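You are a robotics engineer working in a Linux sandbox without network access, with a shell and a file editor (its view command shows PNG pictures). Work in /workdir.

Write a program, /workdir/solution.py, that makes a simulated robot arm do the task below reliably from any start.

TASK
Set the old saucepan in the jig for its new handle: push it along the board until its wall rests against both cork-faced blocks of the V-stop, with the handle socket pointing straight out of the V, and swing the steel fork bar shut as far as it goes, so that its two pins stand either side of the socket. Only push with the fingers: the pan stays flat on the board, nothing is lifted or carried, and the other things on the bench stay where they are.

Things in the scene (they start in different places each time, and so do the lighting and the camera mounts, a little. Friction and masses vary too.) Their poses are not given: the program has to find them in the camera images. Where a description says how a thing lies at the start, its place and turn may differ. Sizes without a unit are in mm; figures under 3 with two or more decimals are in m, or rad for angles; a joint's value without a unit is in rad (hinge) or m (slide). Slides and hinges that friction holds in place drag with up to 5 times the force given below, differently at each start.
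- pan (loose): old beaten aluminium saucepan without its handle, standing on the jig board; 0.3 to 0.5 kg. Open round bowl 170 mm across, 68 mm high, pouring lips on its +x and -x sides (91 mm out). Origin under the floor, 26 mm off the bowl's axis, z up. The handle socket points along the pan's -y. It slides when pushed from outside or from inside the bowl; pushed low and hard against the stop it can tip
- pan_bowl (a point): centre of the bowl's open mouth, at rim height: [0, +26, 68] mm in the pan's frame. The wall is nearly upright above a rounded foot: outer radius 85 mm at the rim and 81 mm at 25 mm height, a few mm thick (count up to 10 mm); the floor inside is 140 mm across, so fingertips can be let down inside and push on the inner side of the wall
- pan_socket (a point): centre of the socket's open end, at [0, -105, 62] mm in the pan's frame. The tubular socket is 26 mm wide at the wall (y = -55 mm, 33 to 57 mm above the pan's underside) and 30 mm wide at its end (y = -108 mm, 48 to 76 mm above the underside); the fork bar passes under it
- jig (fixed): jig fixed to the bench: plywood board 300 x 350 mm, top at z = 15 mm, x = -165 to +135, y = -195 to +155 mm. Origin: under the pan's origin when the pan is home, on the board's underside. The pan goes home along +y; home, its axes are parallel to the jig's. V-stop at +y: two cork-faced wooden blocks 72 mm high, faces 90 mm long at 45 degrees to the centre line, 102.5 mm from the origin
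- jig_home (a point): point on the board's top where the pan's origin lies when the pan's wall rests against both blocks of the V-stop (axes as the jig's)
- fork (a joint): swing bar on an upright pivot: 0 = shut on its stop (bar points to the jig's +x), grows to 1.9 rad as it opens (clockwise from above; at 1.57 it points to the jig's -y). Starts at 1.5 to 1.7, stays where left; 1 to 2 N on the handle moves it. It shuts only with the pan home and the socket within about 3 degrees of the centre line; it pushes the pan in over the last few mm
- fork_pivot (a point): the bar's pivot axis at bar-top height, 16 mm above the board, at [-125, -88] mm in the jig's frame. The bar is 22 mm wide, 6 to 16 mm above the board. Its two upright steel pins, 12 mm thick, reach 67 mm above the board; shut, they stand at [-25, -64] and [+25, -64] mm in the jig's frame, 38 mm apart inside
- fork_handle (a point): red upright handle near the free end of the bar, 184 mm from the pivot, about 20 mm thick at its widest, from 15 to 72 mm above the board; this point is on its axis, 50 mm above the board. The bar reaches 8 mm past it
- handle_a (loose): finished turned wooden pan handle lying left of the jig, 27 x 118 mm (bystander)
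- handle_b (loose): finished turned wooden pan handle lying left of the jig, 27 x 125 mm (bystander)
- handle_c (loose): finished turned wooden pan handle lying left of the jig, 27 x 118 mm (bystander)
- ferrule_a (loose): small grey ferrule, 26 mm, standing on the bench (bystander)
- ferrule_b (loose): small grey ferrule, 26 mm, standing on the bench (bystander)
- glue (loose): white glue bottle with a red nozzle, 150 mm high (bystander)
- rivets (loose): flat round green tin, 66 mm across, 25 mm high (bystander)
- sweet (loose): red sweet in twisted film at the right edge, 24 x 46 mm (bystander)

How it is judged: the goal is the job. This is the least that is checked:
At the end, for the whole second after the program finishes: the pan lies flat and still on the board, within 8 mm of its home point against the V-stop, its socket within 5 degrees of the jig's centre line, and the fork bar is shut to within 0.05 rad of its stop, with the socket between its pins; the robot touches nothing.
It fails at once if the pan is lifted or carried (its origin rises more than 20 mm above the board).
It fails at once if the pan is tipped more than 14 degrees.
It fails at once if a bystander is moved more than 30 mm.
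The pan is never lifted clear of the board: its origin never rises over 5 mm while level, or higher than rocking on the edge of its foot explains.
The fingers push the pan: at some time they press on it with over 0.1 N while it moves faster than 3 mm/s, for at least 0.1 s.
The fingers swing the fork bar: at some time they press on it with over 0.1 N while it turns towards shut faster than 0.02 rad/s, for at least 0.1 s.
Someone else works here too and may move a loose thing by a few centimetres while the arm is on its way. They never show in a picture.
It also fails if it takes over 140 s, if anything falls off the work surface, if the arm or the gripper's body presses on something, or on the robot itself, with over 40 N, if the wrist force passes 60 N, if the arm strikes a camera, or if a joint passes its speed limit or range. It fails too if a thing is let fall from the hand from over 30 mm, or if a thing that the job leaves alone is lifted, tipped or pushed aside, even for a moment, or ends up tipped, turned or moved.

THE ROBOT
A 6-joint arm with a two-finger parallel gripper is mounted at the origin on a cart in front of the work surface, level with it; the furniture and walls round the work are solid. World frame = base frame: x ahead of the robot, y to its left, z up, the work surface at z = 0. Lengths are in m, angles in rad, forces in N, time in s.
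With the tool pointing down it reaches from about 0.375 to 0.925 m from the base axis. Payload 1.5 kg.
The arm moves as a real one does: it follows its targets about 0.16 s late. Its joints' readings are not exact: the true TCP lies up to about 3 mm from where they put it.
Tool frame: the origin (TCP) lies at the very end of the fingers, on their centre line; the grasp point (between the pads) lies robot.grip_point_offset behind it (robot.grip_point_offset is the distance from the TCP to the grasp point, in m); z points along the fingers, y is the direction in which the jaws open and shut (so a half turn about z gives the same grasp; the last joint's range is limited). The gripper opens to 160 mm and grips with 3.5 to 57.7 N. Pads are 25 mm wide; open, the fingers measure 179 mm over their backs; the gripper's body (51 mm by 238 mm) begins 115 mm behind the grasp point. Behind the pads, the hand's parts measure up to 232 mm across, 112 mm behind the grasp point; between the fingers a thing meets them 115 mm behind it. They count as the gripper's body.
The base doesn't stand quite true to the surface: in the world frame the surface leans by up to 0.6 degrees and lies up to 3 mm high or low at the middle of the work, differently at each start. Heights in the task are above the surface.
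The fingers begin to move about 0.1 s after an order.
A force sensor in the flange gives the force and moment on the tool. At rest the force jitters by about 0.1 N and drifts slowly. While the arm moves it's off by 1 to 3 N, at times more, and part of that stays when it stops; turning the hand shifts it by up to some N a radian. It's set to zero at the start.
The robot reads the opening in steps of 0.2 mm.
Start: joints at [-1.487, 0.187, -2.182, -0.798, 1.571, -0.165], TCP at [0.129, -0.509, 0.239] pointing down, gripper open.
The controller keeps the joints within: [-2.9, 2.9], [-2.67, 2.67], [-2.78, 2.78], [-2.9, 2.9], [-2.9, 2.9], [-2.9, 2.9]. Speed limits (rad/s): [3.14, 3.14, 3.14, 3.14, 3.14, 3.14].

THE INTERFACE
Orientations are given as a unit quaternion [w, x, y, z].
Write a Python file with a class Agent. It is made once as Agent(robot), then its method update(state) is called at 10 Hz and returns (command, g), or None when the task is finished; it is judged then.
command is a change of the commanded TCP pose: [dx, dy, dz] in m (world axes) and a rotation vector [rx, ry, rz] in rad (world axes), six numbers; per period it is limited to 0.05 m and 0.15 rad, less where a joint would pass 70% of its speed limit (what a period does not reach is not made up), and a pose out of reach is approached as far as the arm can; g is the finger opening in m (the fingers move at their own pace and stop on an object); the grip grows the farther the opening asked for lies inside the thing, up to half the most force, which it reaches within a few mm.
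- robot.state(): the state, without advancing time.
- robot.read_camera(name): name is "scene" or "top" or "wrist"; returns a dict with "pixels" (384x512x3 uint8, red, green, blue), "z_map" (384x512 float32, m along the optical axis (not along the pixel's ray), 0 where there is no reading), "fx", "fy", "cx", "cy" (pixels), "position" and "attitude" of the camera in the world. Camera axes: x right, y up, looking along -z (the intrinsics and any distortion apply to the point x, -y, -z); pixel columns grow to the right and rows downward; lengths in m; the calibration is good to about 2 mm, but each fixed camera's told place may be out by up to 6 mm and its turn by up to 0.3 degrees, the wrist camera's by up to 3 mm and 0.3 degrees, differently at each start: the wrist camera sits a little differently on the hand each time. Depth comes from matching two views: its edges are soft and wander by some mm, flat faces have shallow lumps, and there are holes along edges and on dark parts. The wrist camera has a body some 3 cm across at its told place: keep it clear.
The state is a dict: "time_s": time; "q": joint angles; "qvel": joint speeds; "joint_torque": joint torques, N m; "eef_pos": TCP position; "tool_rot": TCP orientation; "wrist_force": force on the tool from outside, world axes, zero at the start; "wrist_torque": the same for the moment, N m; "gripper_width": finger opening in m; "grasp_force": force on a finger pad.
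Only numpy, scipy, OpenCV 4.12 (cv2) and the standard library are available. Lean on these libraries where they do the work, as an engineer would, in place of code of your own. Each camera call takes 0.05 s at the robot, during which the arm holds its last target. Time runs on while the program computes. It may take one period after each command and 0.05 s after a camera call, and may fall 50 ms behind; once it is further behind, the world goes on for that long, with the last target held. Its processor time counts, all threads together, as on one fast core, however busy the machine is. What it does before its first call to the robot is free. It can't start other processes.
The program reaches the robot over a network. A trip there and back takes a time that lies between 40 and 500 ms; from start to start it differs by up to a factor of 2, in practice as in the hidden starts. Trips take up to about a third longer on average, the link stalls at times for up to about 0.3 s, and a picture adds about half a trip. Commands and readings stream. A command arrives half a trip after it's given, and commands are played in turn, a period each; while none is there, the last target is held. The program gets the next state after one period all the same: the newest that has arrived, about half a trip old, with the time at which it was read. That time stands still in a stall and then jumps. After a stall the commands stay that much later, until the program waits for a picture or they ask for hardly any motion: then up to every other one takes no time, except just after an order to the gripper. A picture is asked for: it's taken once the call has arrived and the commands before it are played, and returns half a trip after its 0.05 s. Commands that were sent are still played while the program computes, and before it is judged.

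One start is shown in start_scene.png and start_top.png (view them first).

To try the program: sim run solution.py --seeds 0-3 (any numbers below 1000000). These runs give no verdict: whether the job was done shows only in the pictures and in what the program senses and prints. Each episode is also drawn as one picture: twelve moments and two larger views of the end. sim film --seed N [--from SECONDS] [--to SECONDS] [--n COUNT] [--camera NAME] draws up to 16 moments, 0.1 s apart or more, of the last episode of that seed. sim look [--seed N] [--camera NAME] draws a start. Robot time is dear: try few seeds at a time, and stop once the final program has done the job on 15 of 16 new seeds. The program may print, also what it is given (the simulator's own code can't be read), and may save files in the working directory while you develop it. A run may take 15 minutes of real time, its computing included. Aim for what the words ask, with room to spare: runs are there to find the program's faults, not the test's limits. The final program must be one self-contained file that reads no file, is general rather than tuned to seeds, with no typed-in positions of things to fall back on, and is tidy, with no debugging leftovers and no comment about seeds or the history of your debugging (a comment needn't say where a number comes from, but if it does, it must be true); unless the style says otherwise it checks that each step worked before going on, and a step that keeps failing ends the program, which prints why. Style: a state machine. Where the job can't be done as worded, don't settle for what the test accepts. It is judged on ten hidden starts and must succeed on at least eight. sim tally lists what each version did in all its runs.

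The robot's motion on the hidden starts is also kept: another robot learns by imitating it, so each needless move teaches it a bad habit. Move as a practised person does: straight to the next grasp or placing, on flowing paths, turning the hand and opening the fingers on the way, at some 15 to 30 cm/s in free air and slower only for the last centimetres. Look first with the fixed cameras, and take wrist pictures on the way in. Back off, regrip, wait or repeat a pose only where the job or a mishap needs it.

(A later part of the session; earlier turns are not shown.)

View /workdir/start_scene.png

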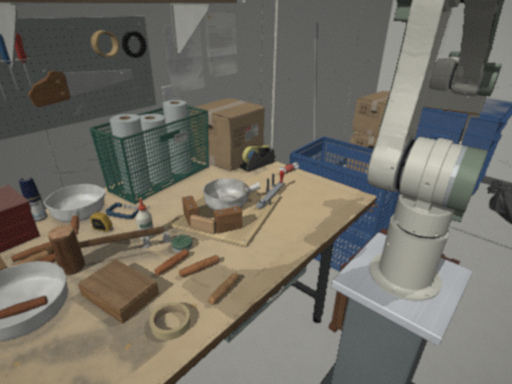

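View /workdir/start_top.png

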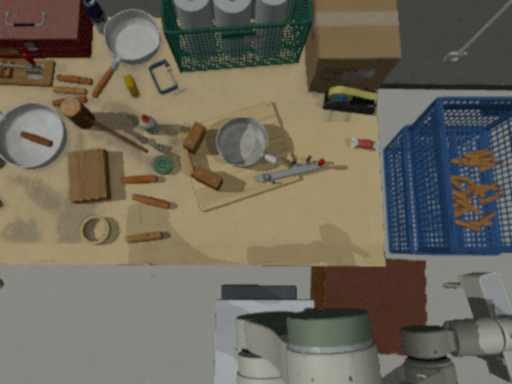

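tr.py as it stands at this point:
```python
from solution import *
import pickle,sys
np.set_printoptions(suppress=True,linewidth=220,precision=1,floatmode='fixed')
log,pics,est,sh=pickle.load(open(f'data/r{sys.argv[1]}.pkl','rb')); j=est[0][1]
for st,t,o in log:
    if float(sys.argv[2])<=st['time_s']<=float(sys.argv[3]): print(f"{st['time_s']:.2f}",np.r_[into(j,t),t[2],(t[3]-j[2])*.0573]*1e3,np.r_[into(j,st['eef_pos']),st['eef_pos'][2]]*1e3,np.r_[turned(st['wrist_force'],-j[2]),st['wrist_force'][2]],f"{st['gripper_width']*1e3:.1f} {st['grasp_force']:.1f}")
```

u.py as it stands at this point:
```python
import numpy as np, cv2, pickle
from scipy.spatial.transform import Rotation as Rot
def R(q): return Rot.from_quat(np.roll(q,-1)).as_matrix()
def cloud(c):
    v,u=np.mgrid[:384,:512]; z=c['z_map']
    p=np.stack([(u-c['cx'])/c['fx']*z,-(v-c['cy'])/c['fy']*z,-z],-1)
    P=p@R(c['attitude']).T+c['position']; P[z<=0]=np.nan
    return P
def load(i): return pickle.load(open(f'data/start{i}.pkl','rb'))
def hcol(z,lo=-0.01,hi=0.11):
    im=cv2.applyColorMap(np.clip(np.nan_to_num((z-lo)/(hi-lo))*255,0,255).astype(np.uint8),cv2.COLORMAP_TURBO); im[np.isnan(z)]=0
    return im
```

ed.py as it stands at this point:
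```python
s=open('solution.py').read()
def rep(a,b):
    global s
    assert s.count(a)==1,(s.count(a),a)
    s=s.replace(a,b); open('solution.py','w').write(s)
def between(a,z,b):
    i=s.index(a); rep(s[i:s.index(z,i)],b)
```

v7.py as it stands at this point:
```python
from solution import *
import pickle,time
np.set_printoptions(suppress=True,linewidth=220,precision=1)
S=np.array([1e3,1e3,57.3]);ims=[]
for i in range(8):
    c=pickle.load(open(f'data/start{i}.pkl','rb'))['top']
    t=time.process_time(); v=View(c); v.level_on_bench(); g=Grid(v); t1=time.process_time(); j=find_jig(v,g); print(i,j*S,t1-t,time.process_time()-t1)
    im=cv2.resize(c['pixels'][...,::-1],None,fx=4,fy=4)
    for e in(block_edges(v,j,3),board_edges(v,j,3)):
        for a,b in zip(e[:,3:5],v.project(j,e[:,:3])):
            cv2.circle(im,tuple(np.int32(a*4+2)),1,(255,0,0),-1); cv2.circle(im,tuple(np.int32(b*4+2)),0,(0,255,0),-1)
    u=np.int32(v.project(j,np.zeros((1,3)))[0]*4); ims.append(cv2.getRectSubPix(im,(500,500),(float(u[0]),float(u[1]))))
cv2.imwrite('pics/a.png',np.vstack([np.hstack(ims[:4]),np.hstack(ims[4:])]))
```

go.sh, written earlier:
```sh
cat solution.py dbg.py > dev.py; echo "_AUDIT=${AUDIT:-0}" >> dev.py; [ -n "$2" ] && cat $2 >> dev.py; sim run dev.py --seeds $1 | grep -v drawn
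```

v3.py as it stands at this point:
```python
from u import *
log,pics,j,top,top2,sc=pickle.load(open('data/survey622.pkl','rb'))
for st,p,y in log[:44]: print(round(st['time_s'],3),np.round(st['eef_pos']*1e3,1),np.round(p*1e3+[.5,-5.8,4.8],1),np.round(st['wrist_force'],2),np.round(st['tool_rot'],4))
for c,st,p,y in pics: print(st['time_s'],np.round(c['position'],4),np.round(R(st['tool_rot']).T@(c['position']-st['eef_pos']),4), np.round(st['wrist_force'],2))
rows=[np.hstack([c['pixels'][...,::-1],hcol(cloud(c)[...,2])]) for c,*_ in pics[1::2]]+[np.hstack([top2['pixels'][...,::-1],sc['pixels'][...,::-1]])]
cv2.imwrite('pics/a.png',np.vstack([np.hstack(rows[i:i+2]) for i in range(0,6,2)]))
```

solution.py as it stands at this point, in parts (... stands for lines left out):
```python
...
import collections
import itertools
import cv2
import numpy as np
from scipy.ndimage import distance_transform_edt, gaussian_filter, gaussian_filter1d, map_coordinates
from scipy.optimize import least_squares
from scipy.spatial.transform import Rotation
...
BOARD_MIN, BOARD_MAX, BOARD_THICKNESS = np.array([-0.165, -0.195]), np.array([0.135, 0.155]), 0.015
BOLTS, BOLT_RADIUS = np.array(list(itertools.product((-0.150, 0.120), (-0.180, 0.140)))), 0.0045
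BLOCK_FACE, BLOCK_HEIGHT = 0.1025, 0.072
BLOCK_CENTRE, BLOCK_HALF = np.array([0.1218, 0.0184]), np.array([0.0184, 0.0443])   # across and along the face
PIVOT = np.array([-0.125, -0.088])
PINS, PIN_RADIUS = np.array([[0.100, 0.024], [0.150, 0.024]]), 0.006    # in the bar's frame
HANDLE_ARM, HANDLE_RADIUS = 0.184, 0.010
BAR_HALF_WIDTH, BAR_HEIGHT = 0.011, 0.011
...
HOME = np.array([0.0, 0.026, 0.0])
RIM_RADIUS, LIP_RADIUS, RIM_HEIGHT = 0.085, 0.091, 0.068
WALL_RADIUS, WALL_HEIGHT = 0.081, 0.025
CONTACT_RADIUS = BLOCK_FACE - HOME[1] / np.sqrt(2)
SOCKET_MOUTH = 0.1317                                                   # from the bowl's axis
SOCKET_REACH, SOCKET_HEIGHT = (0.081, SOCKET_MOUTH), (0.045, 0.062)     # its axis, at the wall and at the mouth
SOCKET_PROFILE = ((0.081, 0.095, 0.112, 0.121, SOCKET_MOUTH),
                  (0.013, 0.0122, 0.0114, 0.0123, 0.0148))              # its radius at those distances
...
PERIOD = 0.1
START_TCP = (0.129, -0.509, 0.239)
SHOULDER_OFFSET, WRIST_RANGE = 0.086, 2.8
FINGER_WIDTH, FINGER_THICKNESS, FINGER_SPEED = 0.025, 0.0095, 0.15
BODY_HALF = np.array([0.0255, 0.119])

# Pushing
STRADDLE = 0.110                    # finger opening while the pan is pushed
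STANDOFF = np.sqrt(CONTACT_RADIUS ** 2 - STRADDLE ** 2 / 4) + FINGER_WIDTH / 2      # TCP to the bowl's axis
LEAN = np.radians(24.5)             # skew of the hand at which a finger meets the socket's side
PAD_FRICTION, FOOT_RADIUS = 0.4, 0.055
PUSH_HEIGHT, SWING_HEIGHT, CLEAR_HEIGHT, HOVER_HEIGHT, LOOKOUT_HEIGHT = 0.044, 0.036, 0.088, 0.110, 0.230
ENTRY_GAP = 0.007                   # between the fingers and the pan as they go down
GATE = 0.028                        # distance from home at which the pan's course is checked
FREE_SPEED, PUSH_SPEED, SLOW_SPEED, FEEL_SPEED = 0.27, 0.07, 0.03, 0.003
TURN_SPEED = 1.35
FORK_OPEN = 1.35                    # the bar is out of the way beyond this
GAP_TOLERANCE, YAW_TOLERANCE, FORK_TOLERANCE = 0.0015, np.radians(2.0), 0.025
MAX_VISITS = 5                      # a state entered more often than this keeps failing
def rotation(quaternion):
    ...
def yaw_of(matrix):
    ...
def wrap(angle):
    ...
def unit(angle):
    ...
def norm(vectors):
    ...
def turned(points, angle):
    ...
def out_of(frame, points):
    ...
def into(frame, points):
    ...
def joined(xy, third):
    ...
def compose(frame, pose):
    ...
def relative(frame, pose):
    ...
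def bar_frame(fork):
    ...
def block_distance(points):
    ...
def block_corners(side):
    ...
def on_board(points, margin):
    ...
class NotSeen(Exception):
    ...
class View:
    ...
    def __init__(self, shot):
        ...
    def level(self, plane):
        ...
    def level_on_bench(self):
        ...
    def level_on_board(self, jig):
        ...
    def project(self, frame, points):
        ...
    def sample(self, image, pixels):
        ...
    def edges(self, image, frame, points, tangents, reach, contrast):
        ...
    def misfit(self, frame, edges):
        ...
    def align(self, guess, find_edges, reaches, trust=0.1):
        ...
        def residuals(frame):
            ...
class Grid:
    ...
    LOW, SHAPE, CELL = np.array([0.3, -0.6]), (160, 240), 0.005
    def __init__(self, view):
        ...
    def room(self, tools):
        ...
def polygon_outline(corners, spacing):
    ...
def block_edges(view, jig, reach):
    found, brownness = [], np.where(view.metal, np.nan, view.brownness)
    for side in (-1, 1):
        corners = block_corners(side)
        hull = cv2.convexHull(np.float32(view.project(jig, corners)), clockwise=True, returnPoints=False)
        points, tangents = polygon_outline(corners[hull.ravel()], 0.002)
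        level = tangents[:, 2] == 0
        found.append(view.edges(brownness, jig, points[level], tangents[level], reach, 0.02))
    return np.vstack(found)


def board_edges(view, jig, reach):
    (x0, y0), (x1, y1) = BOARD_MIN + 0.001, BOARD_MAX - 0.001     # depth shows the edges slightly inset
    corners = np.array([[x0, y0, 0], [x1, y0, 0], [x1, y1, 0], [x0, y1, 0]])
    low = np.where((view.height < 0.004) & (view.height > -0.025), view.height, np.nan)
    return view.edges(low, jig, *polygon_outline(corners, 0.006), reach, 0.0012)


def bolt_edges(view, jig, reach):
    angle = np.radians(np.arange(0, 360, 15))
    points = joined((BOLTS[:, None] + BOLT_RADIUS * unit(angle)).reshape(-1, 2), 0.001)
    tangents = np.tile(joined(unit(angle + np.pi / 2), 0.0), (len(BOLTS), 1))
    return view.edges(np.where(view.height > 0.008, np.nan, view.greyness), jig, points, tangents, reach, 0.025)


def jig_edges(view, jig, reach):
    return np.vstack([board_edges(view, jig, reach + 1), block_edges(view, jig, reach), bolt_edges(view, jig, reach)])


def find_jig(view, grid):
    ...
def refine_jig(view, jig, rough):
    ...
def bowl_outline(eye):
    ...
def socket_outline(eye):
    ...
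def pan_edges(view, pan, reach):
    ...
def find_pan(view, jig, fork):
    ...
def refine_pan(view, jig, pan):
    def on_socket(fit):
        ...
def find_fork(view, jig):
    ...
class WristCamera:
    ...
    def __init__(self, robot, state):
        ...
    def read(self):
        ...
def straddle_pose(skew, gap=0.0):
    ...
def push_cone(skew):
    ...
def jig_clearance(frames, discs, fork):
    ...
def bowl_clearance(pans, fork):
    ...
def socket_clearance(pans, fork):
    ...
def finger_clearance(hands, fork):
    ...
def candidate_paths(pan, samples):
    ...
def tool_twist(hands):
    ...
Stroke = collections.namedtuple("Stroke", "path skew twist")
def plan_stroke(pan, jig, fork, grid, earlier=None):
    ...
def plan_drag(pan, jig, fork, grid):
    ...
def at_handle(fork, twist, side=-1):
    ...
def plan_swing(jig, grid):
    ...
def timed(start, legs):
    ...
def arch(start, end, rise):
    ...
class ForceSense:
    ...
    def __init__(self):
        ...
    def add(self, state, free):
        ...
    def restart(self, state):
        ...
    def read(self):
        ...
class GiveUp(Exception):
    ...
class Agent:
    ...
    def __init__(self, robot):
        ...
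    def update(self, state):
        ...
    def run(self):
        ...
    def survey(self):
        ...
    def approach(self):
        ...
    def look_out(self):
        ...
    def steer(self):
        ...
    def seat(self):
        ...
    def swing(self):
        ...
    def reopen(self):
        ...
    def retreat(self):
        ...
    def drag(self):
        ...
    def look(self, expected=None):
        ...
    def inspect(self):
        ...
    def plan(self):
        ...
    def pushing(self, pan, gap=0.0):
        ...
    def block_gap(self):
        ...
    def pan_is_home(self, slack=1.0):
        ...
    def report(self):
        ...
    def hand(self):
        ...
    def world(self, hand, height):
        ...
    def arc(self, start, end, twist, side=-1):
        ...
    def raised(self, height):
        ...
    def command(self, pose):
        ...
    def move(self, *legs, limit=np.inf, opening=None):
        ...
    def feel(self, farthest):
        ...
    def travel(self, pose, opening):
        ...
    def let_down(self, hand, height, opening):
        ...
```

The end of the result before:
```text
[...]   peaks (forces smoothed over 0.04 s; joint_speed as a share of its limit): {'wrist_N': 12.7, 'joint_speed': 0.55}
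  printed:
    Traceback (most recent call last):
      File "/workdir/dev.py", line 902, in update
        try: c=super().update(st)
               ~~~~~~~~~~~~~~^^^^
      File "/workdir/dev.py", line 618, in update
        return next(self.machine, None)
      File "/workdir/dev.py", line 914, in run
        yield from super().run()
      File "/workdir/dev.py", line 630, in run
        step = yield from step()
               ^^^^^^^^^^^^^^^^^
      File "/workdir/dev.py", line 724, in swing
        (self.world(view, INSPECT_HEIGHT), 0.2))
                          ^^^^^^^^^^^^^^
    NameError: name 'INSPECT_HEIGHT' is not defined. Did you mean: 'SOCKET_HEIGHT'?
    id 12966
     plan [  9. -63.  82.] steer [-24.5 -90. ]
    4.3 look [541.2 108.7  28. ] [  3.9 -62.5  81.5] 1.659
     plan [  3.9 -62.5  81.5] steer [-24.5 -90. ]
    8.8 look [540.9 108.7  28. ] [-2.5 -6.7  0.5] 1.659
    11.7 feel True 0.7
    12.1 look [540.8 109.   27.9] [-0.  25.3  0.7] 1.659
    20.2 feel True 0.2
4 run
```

```bash
cd /workdir; grep -n "INSPECT_HEIGHT\|^PUSH_HEIGHT" solution.py; python3 tr.py 12966 19.3 20.4; echo; python3 tr.py 19540 17.9 19; echo; python3 tr.py 25607 11.5 13; cat > v11.py <<'E'
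from solution import *
import pickle
from u import hcol
log,pics,est,sh=pickle.load(open(f'data/r10778.pkl','rb')); j=est[0][1]
class F:
    def read_camera(s,n): return s.c
r=F(); r.c=pics[0][1]; cam=WristCamera(r,log[0][0]); ims=[]; print(cam.error)
for n in (2,3):
    r.c=c=pics[n][1]; v,tool=cam.read(); v.level_on_board(j); print(v.plane,[len(f(v,j,4)) for f in(board_edges,block_edges,bolt_edges)],v.metal.mean())
    J,e=v.align(j,jig_edges,(18,6,3)); print(relative(j,J)*[1e3,1e3,57],len(e))
    im=cv2.resize(c['pixels'][...,::-1],None,fx=2,fy=2); e=jig_edges(v,j,4)
    for a,b in zip(e[:,3:5],v.project(j,e[:,:3])):
        cv2.line(im,tuple(np.int32(b*2+1)),tuple(np.int32((b+(a-b)*5)*2+1)),(255,0,0)); cv2.circle(im,tuple(np.int32(b*2+1)),1,(0,255,0),-1)
    ims.append(np.hstack([im,cv2.resize(hcol(v.height,-.02,.02),None,fx=2,fy=2)])[:650])
cv2.imwrite('pics/a.png',np.vstack(ims))
E
python3 v11.py
```

View /workdir/pics/a.png

```text
51:PUSH_HEIGHT, SWING_HEIGHT, CLEAR_HEIGHT, HOVER_HEIGHT, LOOKOUT_HEIGHT = 0.044, 0.036, 0.088, 0.110, 0.230
724:                             (self.world(view, INSPECT_HEIGHT), 0.2))
743:        yield from self.move((self.raised(INSPECT_HEIGHT), PUSH_SPEED))
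19.39 [  58.8 -108.3   48.0   90.5] [  58.8 -111.1   47.6] [-1.9  1.3 -3.0] 0.4 1.6
19.49 [  58.8 -108.0   48.0   90.6] [  58.9 -110.5   47.7] [-1.3  0.5 -2.7] 0.4 1.6
19.58 [  58.9 -107.7   48.0   90.7] [  58.9 -110.5   47.7] [-1.1 -0.1 -3.5] 0.4 2.0
19.65 [  58.9 -107.4   48.0   90.8] [  58.9 -110.5   47.7] [-0.6 -0.8 -3.5] 0.4 2.3
19.78 [  58.9 -107.1   48.0   90.9] [  58.9 -110.5   47.8] [ 0.5 -2.2 -4.8] 0.4 2.9
19.88 [  59.0 -106.8   48.0   91.0] [  58.9 -110.5   47.8] [ 1.0 -2.6 -5.3] 0.4 3.3
19.97 [  59.0 -106.5   48.0   91.1] [  58.9 -110.4   47.8] [ 1.1 -3.4 -6.0] 0.4 3.6
20.09 [  58.6 -110.4   48.0   91.1] [  58.9 -110.4   47.8] [ 2.0 -4.3 -7.6] 0.4 4.0
20.16 [  58.6 -110.4   48.0   91.1] [  58.9 -110.4   47.9] [ 2.2 -4.6 -7.5] 0.4 4.2

17.90 [  59.8 -108.6   51.6   90.7] [  59.6 -111.2   50.8] [-3.7 -4.6 -0.5] 0.4 1.4
18.02 [  59.8 -108.3   51.6   90.8] [  59.7 -110.6   50.8] [-3.0 -4.9 -0.9] 0.4 1.4
18.12 [  59.8 -108.0   51.6   90.9] [  59.7 -110.4   50.8] [-3.1 -5.0 -1.1] 0.4 1.4
18.23 [  59.9 -107.6   51.6   91.0] [  59.7 -110.2   50.9] [-1.7 -6.1 -1.6] 0.4 1.8
18.32 [  59.9 -107.3   51.6   91.1] [  59.7 -110.2   50.9] [-1.1 -6.8 -2.4] 0.4 2.1
18.41 [  59.9 -107.0   51.6   91.2] [  59.7 -110.2   50.9] [-0.9 -8.0 -3.3] 0.4 2.5
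18.52 [  60.0 -106.7   51.6   91.3] [  59.7 -110.2   50.9] [ 0.2 -8.7 -4.4] 0.4 3.1
18.62 [  59.6 -110.2   51.6   91.3] [  59.7 -110.2   51.0] [ 0.5 -9.2 -5.1] 0.4 3.4
18.68 [  59.6 -110.2   51.6   91.3] [  59.7 -110.2   51.0] [ 0.7 -9.3 -5.4] 0.4 3.5

11.60 [ -31.5  -40.9   60.5 -113.7] [-31.4 -43.9  59.8] [ 2.2 -0.6 -0.9] 110.0 0.5
11.70 [ -31.5  -40.6   60.5 -113.7] [-31.4 -42.8  59.9] [ 2.8 -2.3 -1.6] 110.0 1.1
11.79 [ -31.5  -40.3   60.5 -113.7] [-31.4 -42.7  60.0] [ 2.6 -2.8 -2.3] 110.0 1.5
11.90 [ -31.5  -40.0   60.5 -113.7] [-31.4 -42.6  60.1] [ 2.2 -3.6 -1.9] 110.0 1.8
12.00 [ -31.5  -39.7   60.5 -113.7] [-31.4 -42.5  60.2] [ 2.2 -4.5 -2.1] 110.0 2.1
12.09 [ -31.5  -42.4   60.5 -113.7] [-31.4 -42.4  60.3] [ 1.7 -5.6 -2.0] 110.0 2.6
12.18 [ -31.4  -43.5   60.5 -113.5] [-31.4 -42.3  60.4] [ 1.4 -6.7 -2.4] 110.0 3.0
12.28 [ -31.3  -45.9   60.5 -113.0] [-31.4 -42.2  60.5] [ 1.7 -7.1 -2.5] 110.0 3.2
12.38 [ -31.2  -48.3   60.5 -112.6] [-31.4 -42.2  60.5] [ 1.7 -7.3 -2.2] 110.0 3.4
12.49 [ -31.2  -49.5   60.5 -112.3] [-31.4 -42.2  60.6] [ 1.3 -7.7 -2.5] 110.0 3.6
12.57 [ -31.2  -49.6   60.5 -112.3] [-31.4 -42.2  60.6] [ 1.5 -7.2 -2.8] 110.0 3.6
12.68 [ -31.2  -49.6   63.0 -112.3] [-31.3 -42.4  60.5] [ 1.6 -4.9 -2.4] 110.0 2.6
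[-0.00266122  0.00077865  0.        ]
[ 0.00413903 -0.01254365  0.01730452] [89, 0, 23] 0.5101572672526041
[ 0.01786074 -0.00159611  0.01253874] 99
[ 0.00391805 -0.01254807  0.01732742] [64, 0, 0] 0.59033203125
[ 0.71606759  0.00081945 -0.01758729] 31
```

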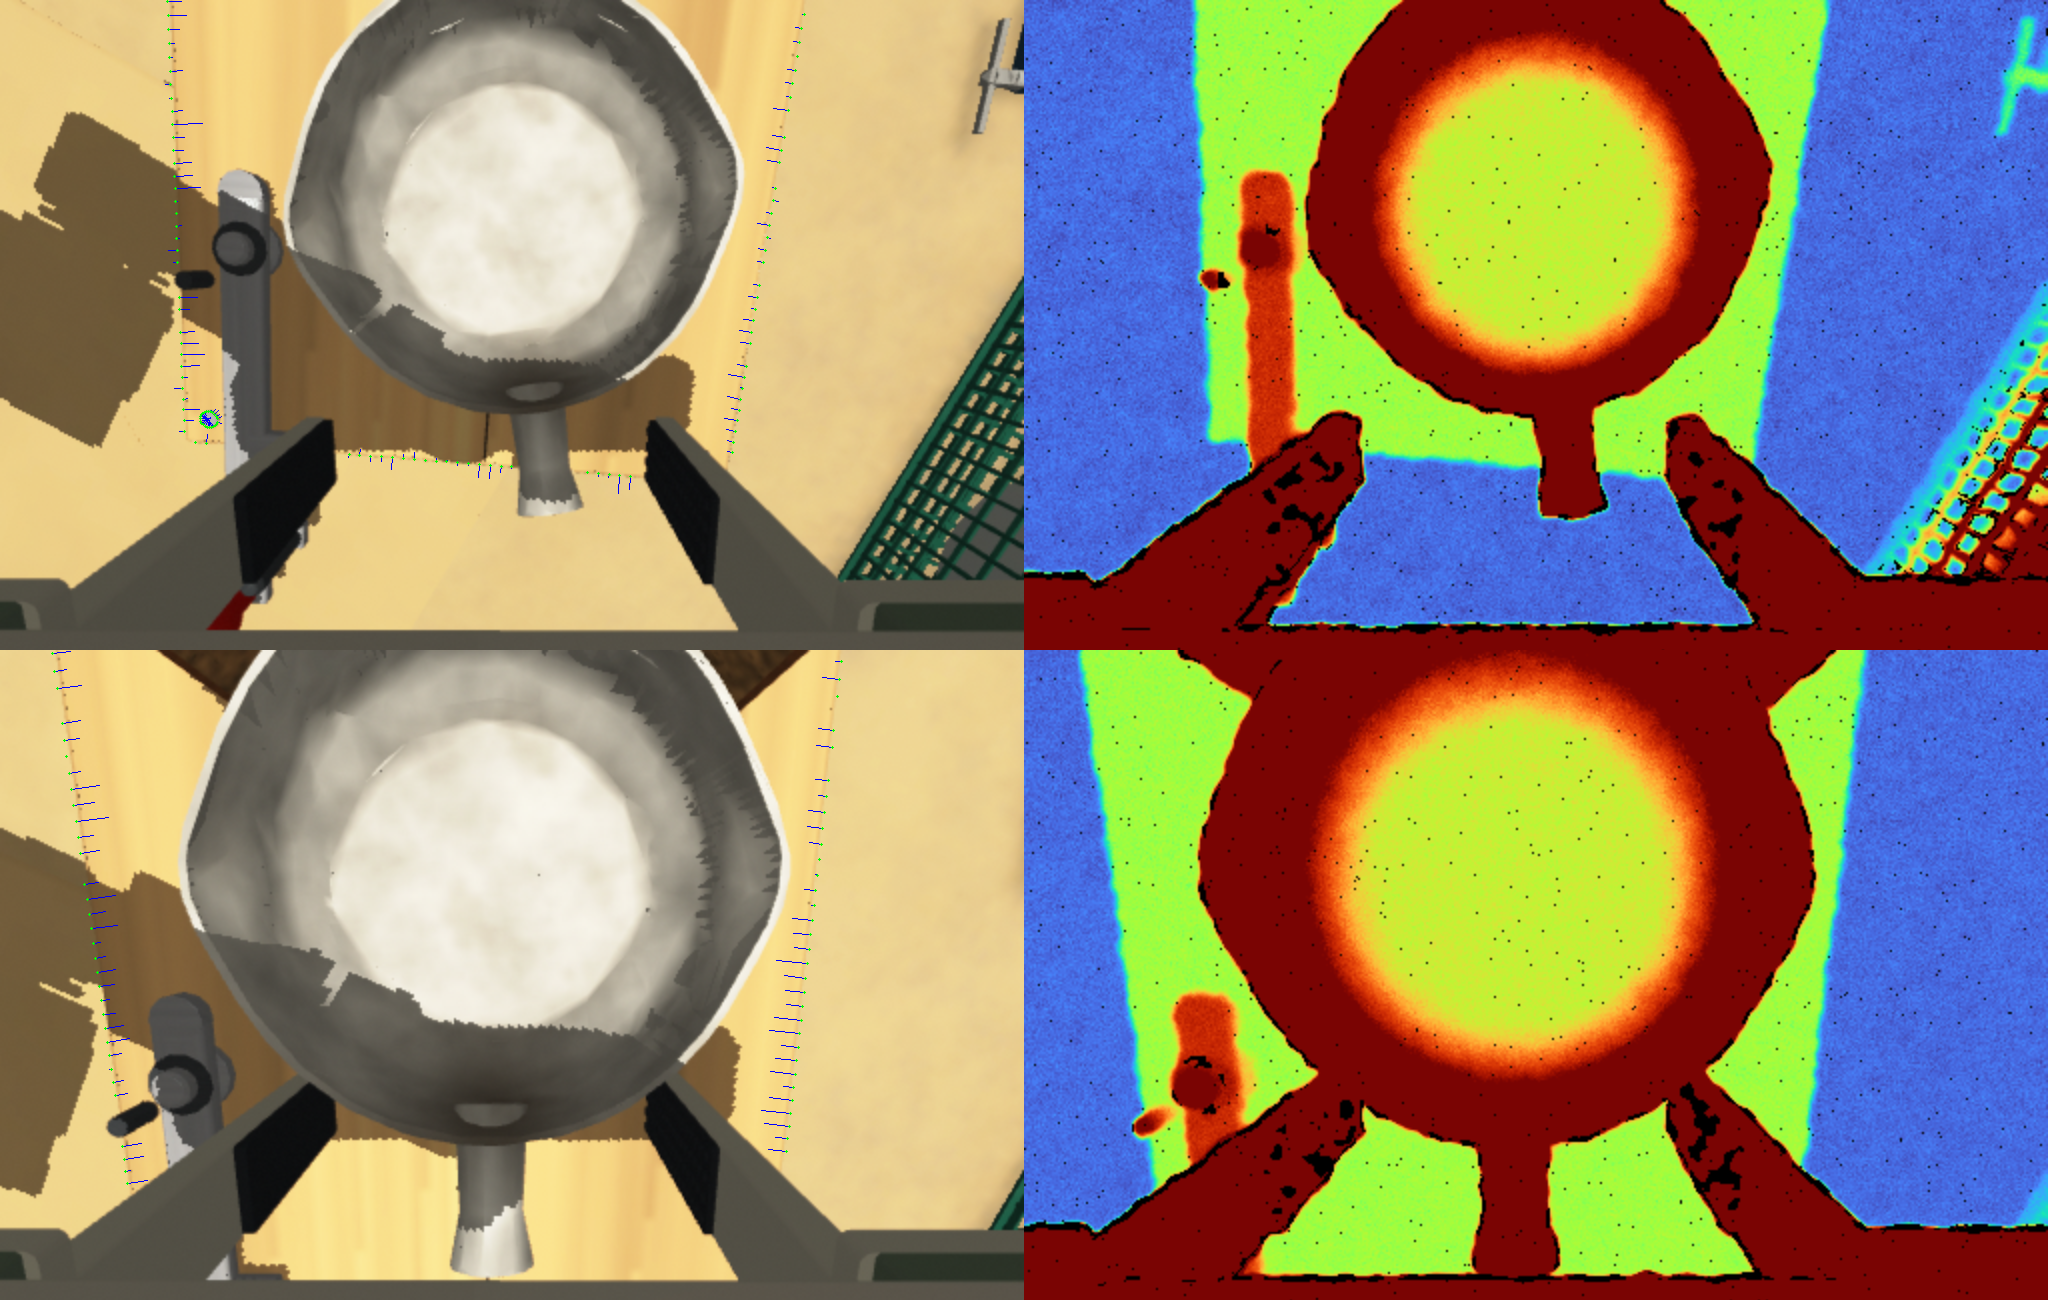

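```bash
cd /workdir; python3 - <<'E'
from ed import *
between('PUSH_HEIGHT, SWING_HEIGHT, CLEAR','ENTRY_GAP =','''PUSH_HEIGHT, SWING_HEIGHT = 0.044, 0.036
CLEAR_HEIGHT, HOVER_HEIGHT, INSPECT_HEIGHT, LOOKOUT_HEIGHT = 0.088, 0.110, 0.150, 0.230
''')
between('def board_edges','def bolt_edges','''def board_edges(view, jig, reach):
    """The board's edges, from depth. Soft depth edges make it look smaller; its two long sides tell by how much."""
    (x0, y0), (x1, y1) = BOARD_MIN + 0.001, BOARD_MAX - 0.001
    corners = np.array([[x0, y0, 0], [x1, y0, 0], [x1, y1, 0], [x0, y1, 0]])
    low = np.where((view.height < 0.004) & (view.height > -0.025), view.height, np.nan)
    edges = view.edges(low, jig, *polygon_outline(corners, 0.006), reach, 0.0012)
    sides = [view.misfit(jig, edges[np.isclose(edges[:, 0], x)]) for x in (x0, x1)]
    if min(map(len, sides)) >= 10:
        edges[:, 3:5] += np.clip(sum(map(np.median, sides)) / 2, -3, 3) * edges[:, 5:]
    return edges


''')
rep('np.where(view.metal, np.nan, view.brownness)','np.where(view.metal & (view.brownness < 0.1), np.nan, view.brownness)')
E
cat > lint.py <<'E'
import solution,dis,builtins,types,re
src=open('solution.py').read()
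def walk(c):
    for i in dis.get_instructions(c):
        if i.opname=='LOAD_GLOBAL' and not hasattr(solution,i.argval) and not hasattr(builtins,i.argval): raise SystemExit('undefined '+i.argval)
    for k in c.co_consts:
        if isinstance(k,types.CodeType): walk(k)
walk(compile(src,'s','exec'))
a=solution.Agent(None)
for n in set(re.findall(r'self\.(\w+)',src[src.index('class Agent'):])):
    if not hasattr(a,n): raise SystemExit('no attr '+n)
for n in vars(solution):
    if n[0]!='_' and len(re.findall(r'\b'+n+r'\b',src))<2: print('unused',n)
E
sed -i '1i python3 lint.py || exit 1' go.sh; python3 v11.py; python3 v7.py; AUDIT=1 sh go.sh 3,20,41
```

```text
[-0.00266122  0.00077865  0.        ]
[ 0.00413903 -0.01254365  0.01730452] [89, 0, 23] 0.5101572672526041
[ 0.34121282 -0.78732888 -0.10839925] 105
[ 0.00391805 -0.01254807  0.01732742] [64, 0, 0] 0.59033203125
[ 0.02455832 -0.00288813 -0.21248231] 59
0 [547.   82.5   8.6] 0.059456586999999894 0.18373030700000004
1 [624.7 117.1  27.5] 0.06620937699999985 0.2036350600000001
2 [670.9  48.1  10.1] 0.04864959899999999 0.17671373099999999
3 [649.5 150.7  20.4] 0.0510274289999999 0.19571124800000028
4 [663.5 216.8   9.7] 0.0522581630000003 0.18173296799999994
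5 [591.   29.8  14.1] 0.05359309199999984 0.18723263499999998
6 [566.   57.7  16.2] 0.056696934999999726 0.18581718400000025
7 [656.2 160.4  13.4] 0.05010366300000024 0.17615130700000003
unused Agent
seed 3: ran (24.52 s, 0.23 s of it while the program computed)
  peaks (forces smoothed over 0.04 s; joint_speed as a share of its limit): {'wrist_N': 12.95, 'joint_speed': 0.32}
  printed:
    id 19540
     plan [ -7. -61.  -4.] steer [ 0. 90.]
    4.3 look [649.4 153.6  20.6] [-10.3 -56.4  -3.3] 1.624
     plan [-10.3 -56.4  -3.3] steer [ 0. 90.]
    7.4 look [649.9 153.8  20.6] [-4.3 -5.6 -0.2] 1.624
    10.6 feel True 0.6
    11.1 look [649.8 155.   20.6] [ 0.2 26.1 -0. ] 1.624
    19.3 feel True 0.6
    20.5 look [650.2 154.9  20.6] [-0.2 25.2  0.1] 0.005
    Done: pan 0.8 mm from home, socket +0.1 deg off the centre line, fork at 0.005 rad
    AUDIT 22.5 look [650.3 154.7  20.6] [-0.1 26.1  0.1] 0.005
seed 20: ran (25.63 s, 0.31 s of it while the program computed)
  peaks (forces smoothed over 0.04 s; joint_speed as a share of its limit): {'wrist_N': 12.1, 'joint_speed': 0.54}
  printed:
    id 25607
     plan [ 23. -77. 127.] steer [-24.5 -90. ]
    4.0 look [573.5  -4.8  19.5] [ 21.3 -72.2 125.6] 1.664
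     plan [ 21.3 -72.2 125.6] steer [-24.5 -90. ]
    9.3 look [573.2  -5.1  19.5] [-4.9 -7.5  0. ] 1.664
    12.1 feel True 0.7
    12.6 look [573.2  -5.1  19.4] [ 0.2 25.5  0.5] 1.664
    20.7 feel True 0.8
    22.0 look [572.4  -5.7  19.4] [-0.  25.4  0.1] 0.006
    Done: pan 0.6 mm from home, socket +0.1 deg off the centre line, fork at 0.006 rad
    AUDIT 23.6 look [572.8  -5.2  19.5] [ 0.1 25.6  0.2] 0.006
seed 41: ran (26.52 s, 0.35 s of it while the program computed)
  peaks (forces smoothed over 0.04 s; joint_speed as a share of its limit): {'wrist_N': 11.51, 'joint_speed': 0.39}
  printed:
    id 10778
     plan [ 11. -65.   8.] steer [ 0. 90.]
    4.5 look [663.3 183.7  25.5] [  4.9 -61.   11.8] 1.564
     plan [  4.9 -61.   11.8] steer [ 0. 90.]
    8.0 look [663.1 183.6  25.5] [ 2.3 -6.2  0.8] 1.564
    11.1 feel True 0.2
    11.6 look [663.  184.2  25.5] [ 0.2 26.3  0.1] 1.564
    20.6 feel True 0.1
    21.9 look [662.1 183.8  25.5] [ 0.3 24.9  0.3] 0.003
    Done: pan 1.1 mm from home, socket +0.3 deg off the centre line, fork at 0.003 rad
    AUDIT 24.5 look [663.9 183.7  25.5] [ 0.2 26.1  0.2] 0.003
3 run
```

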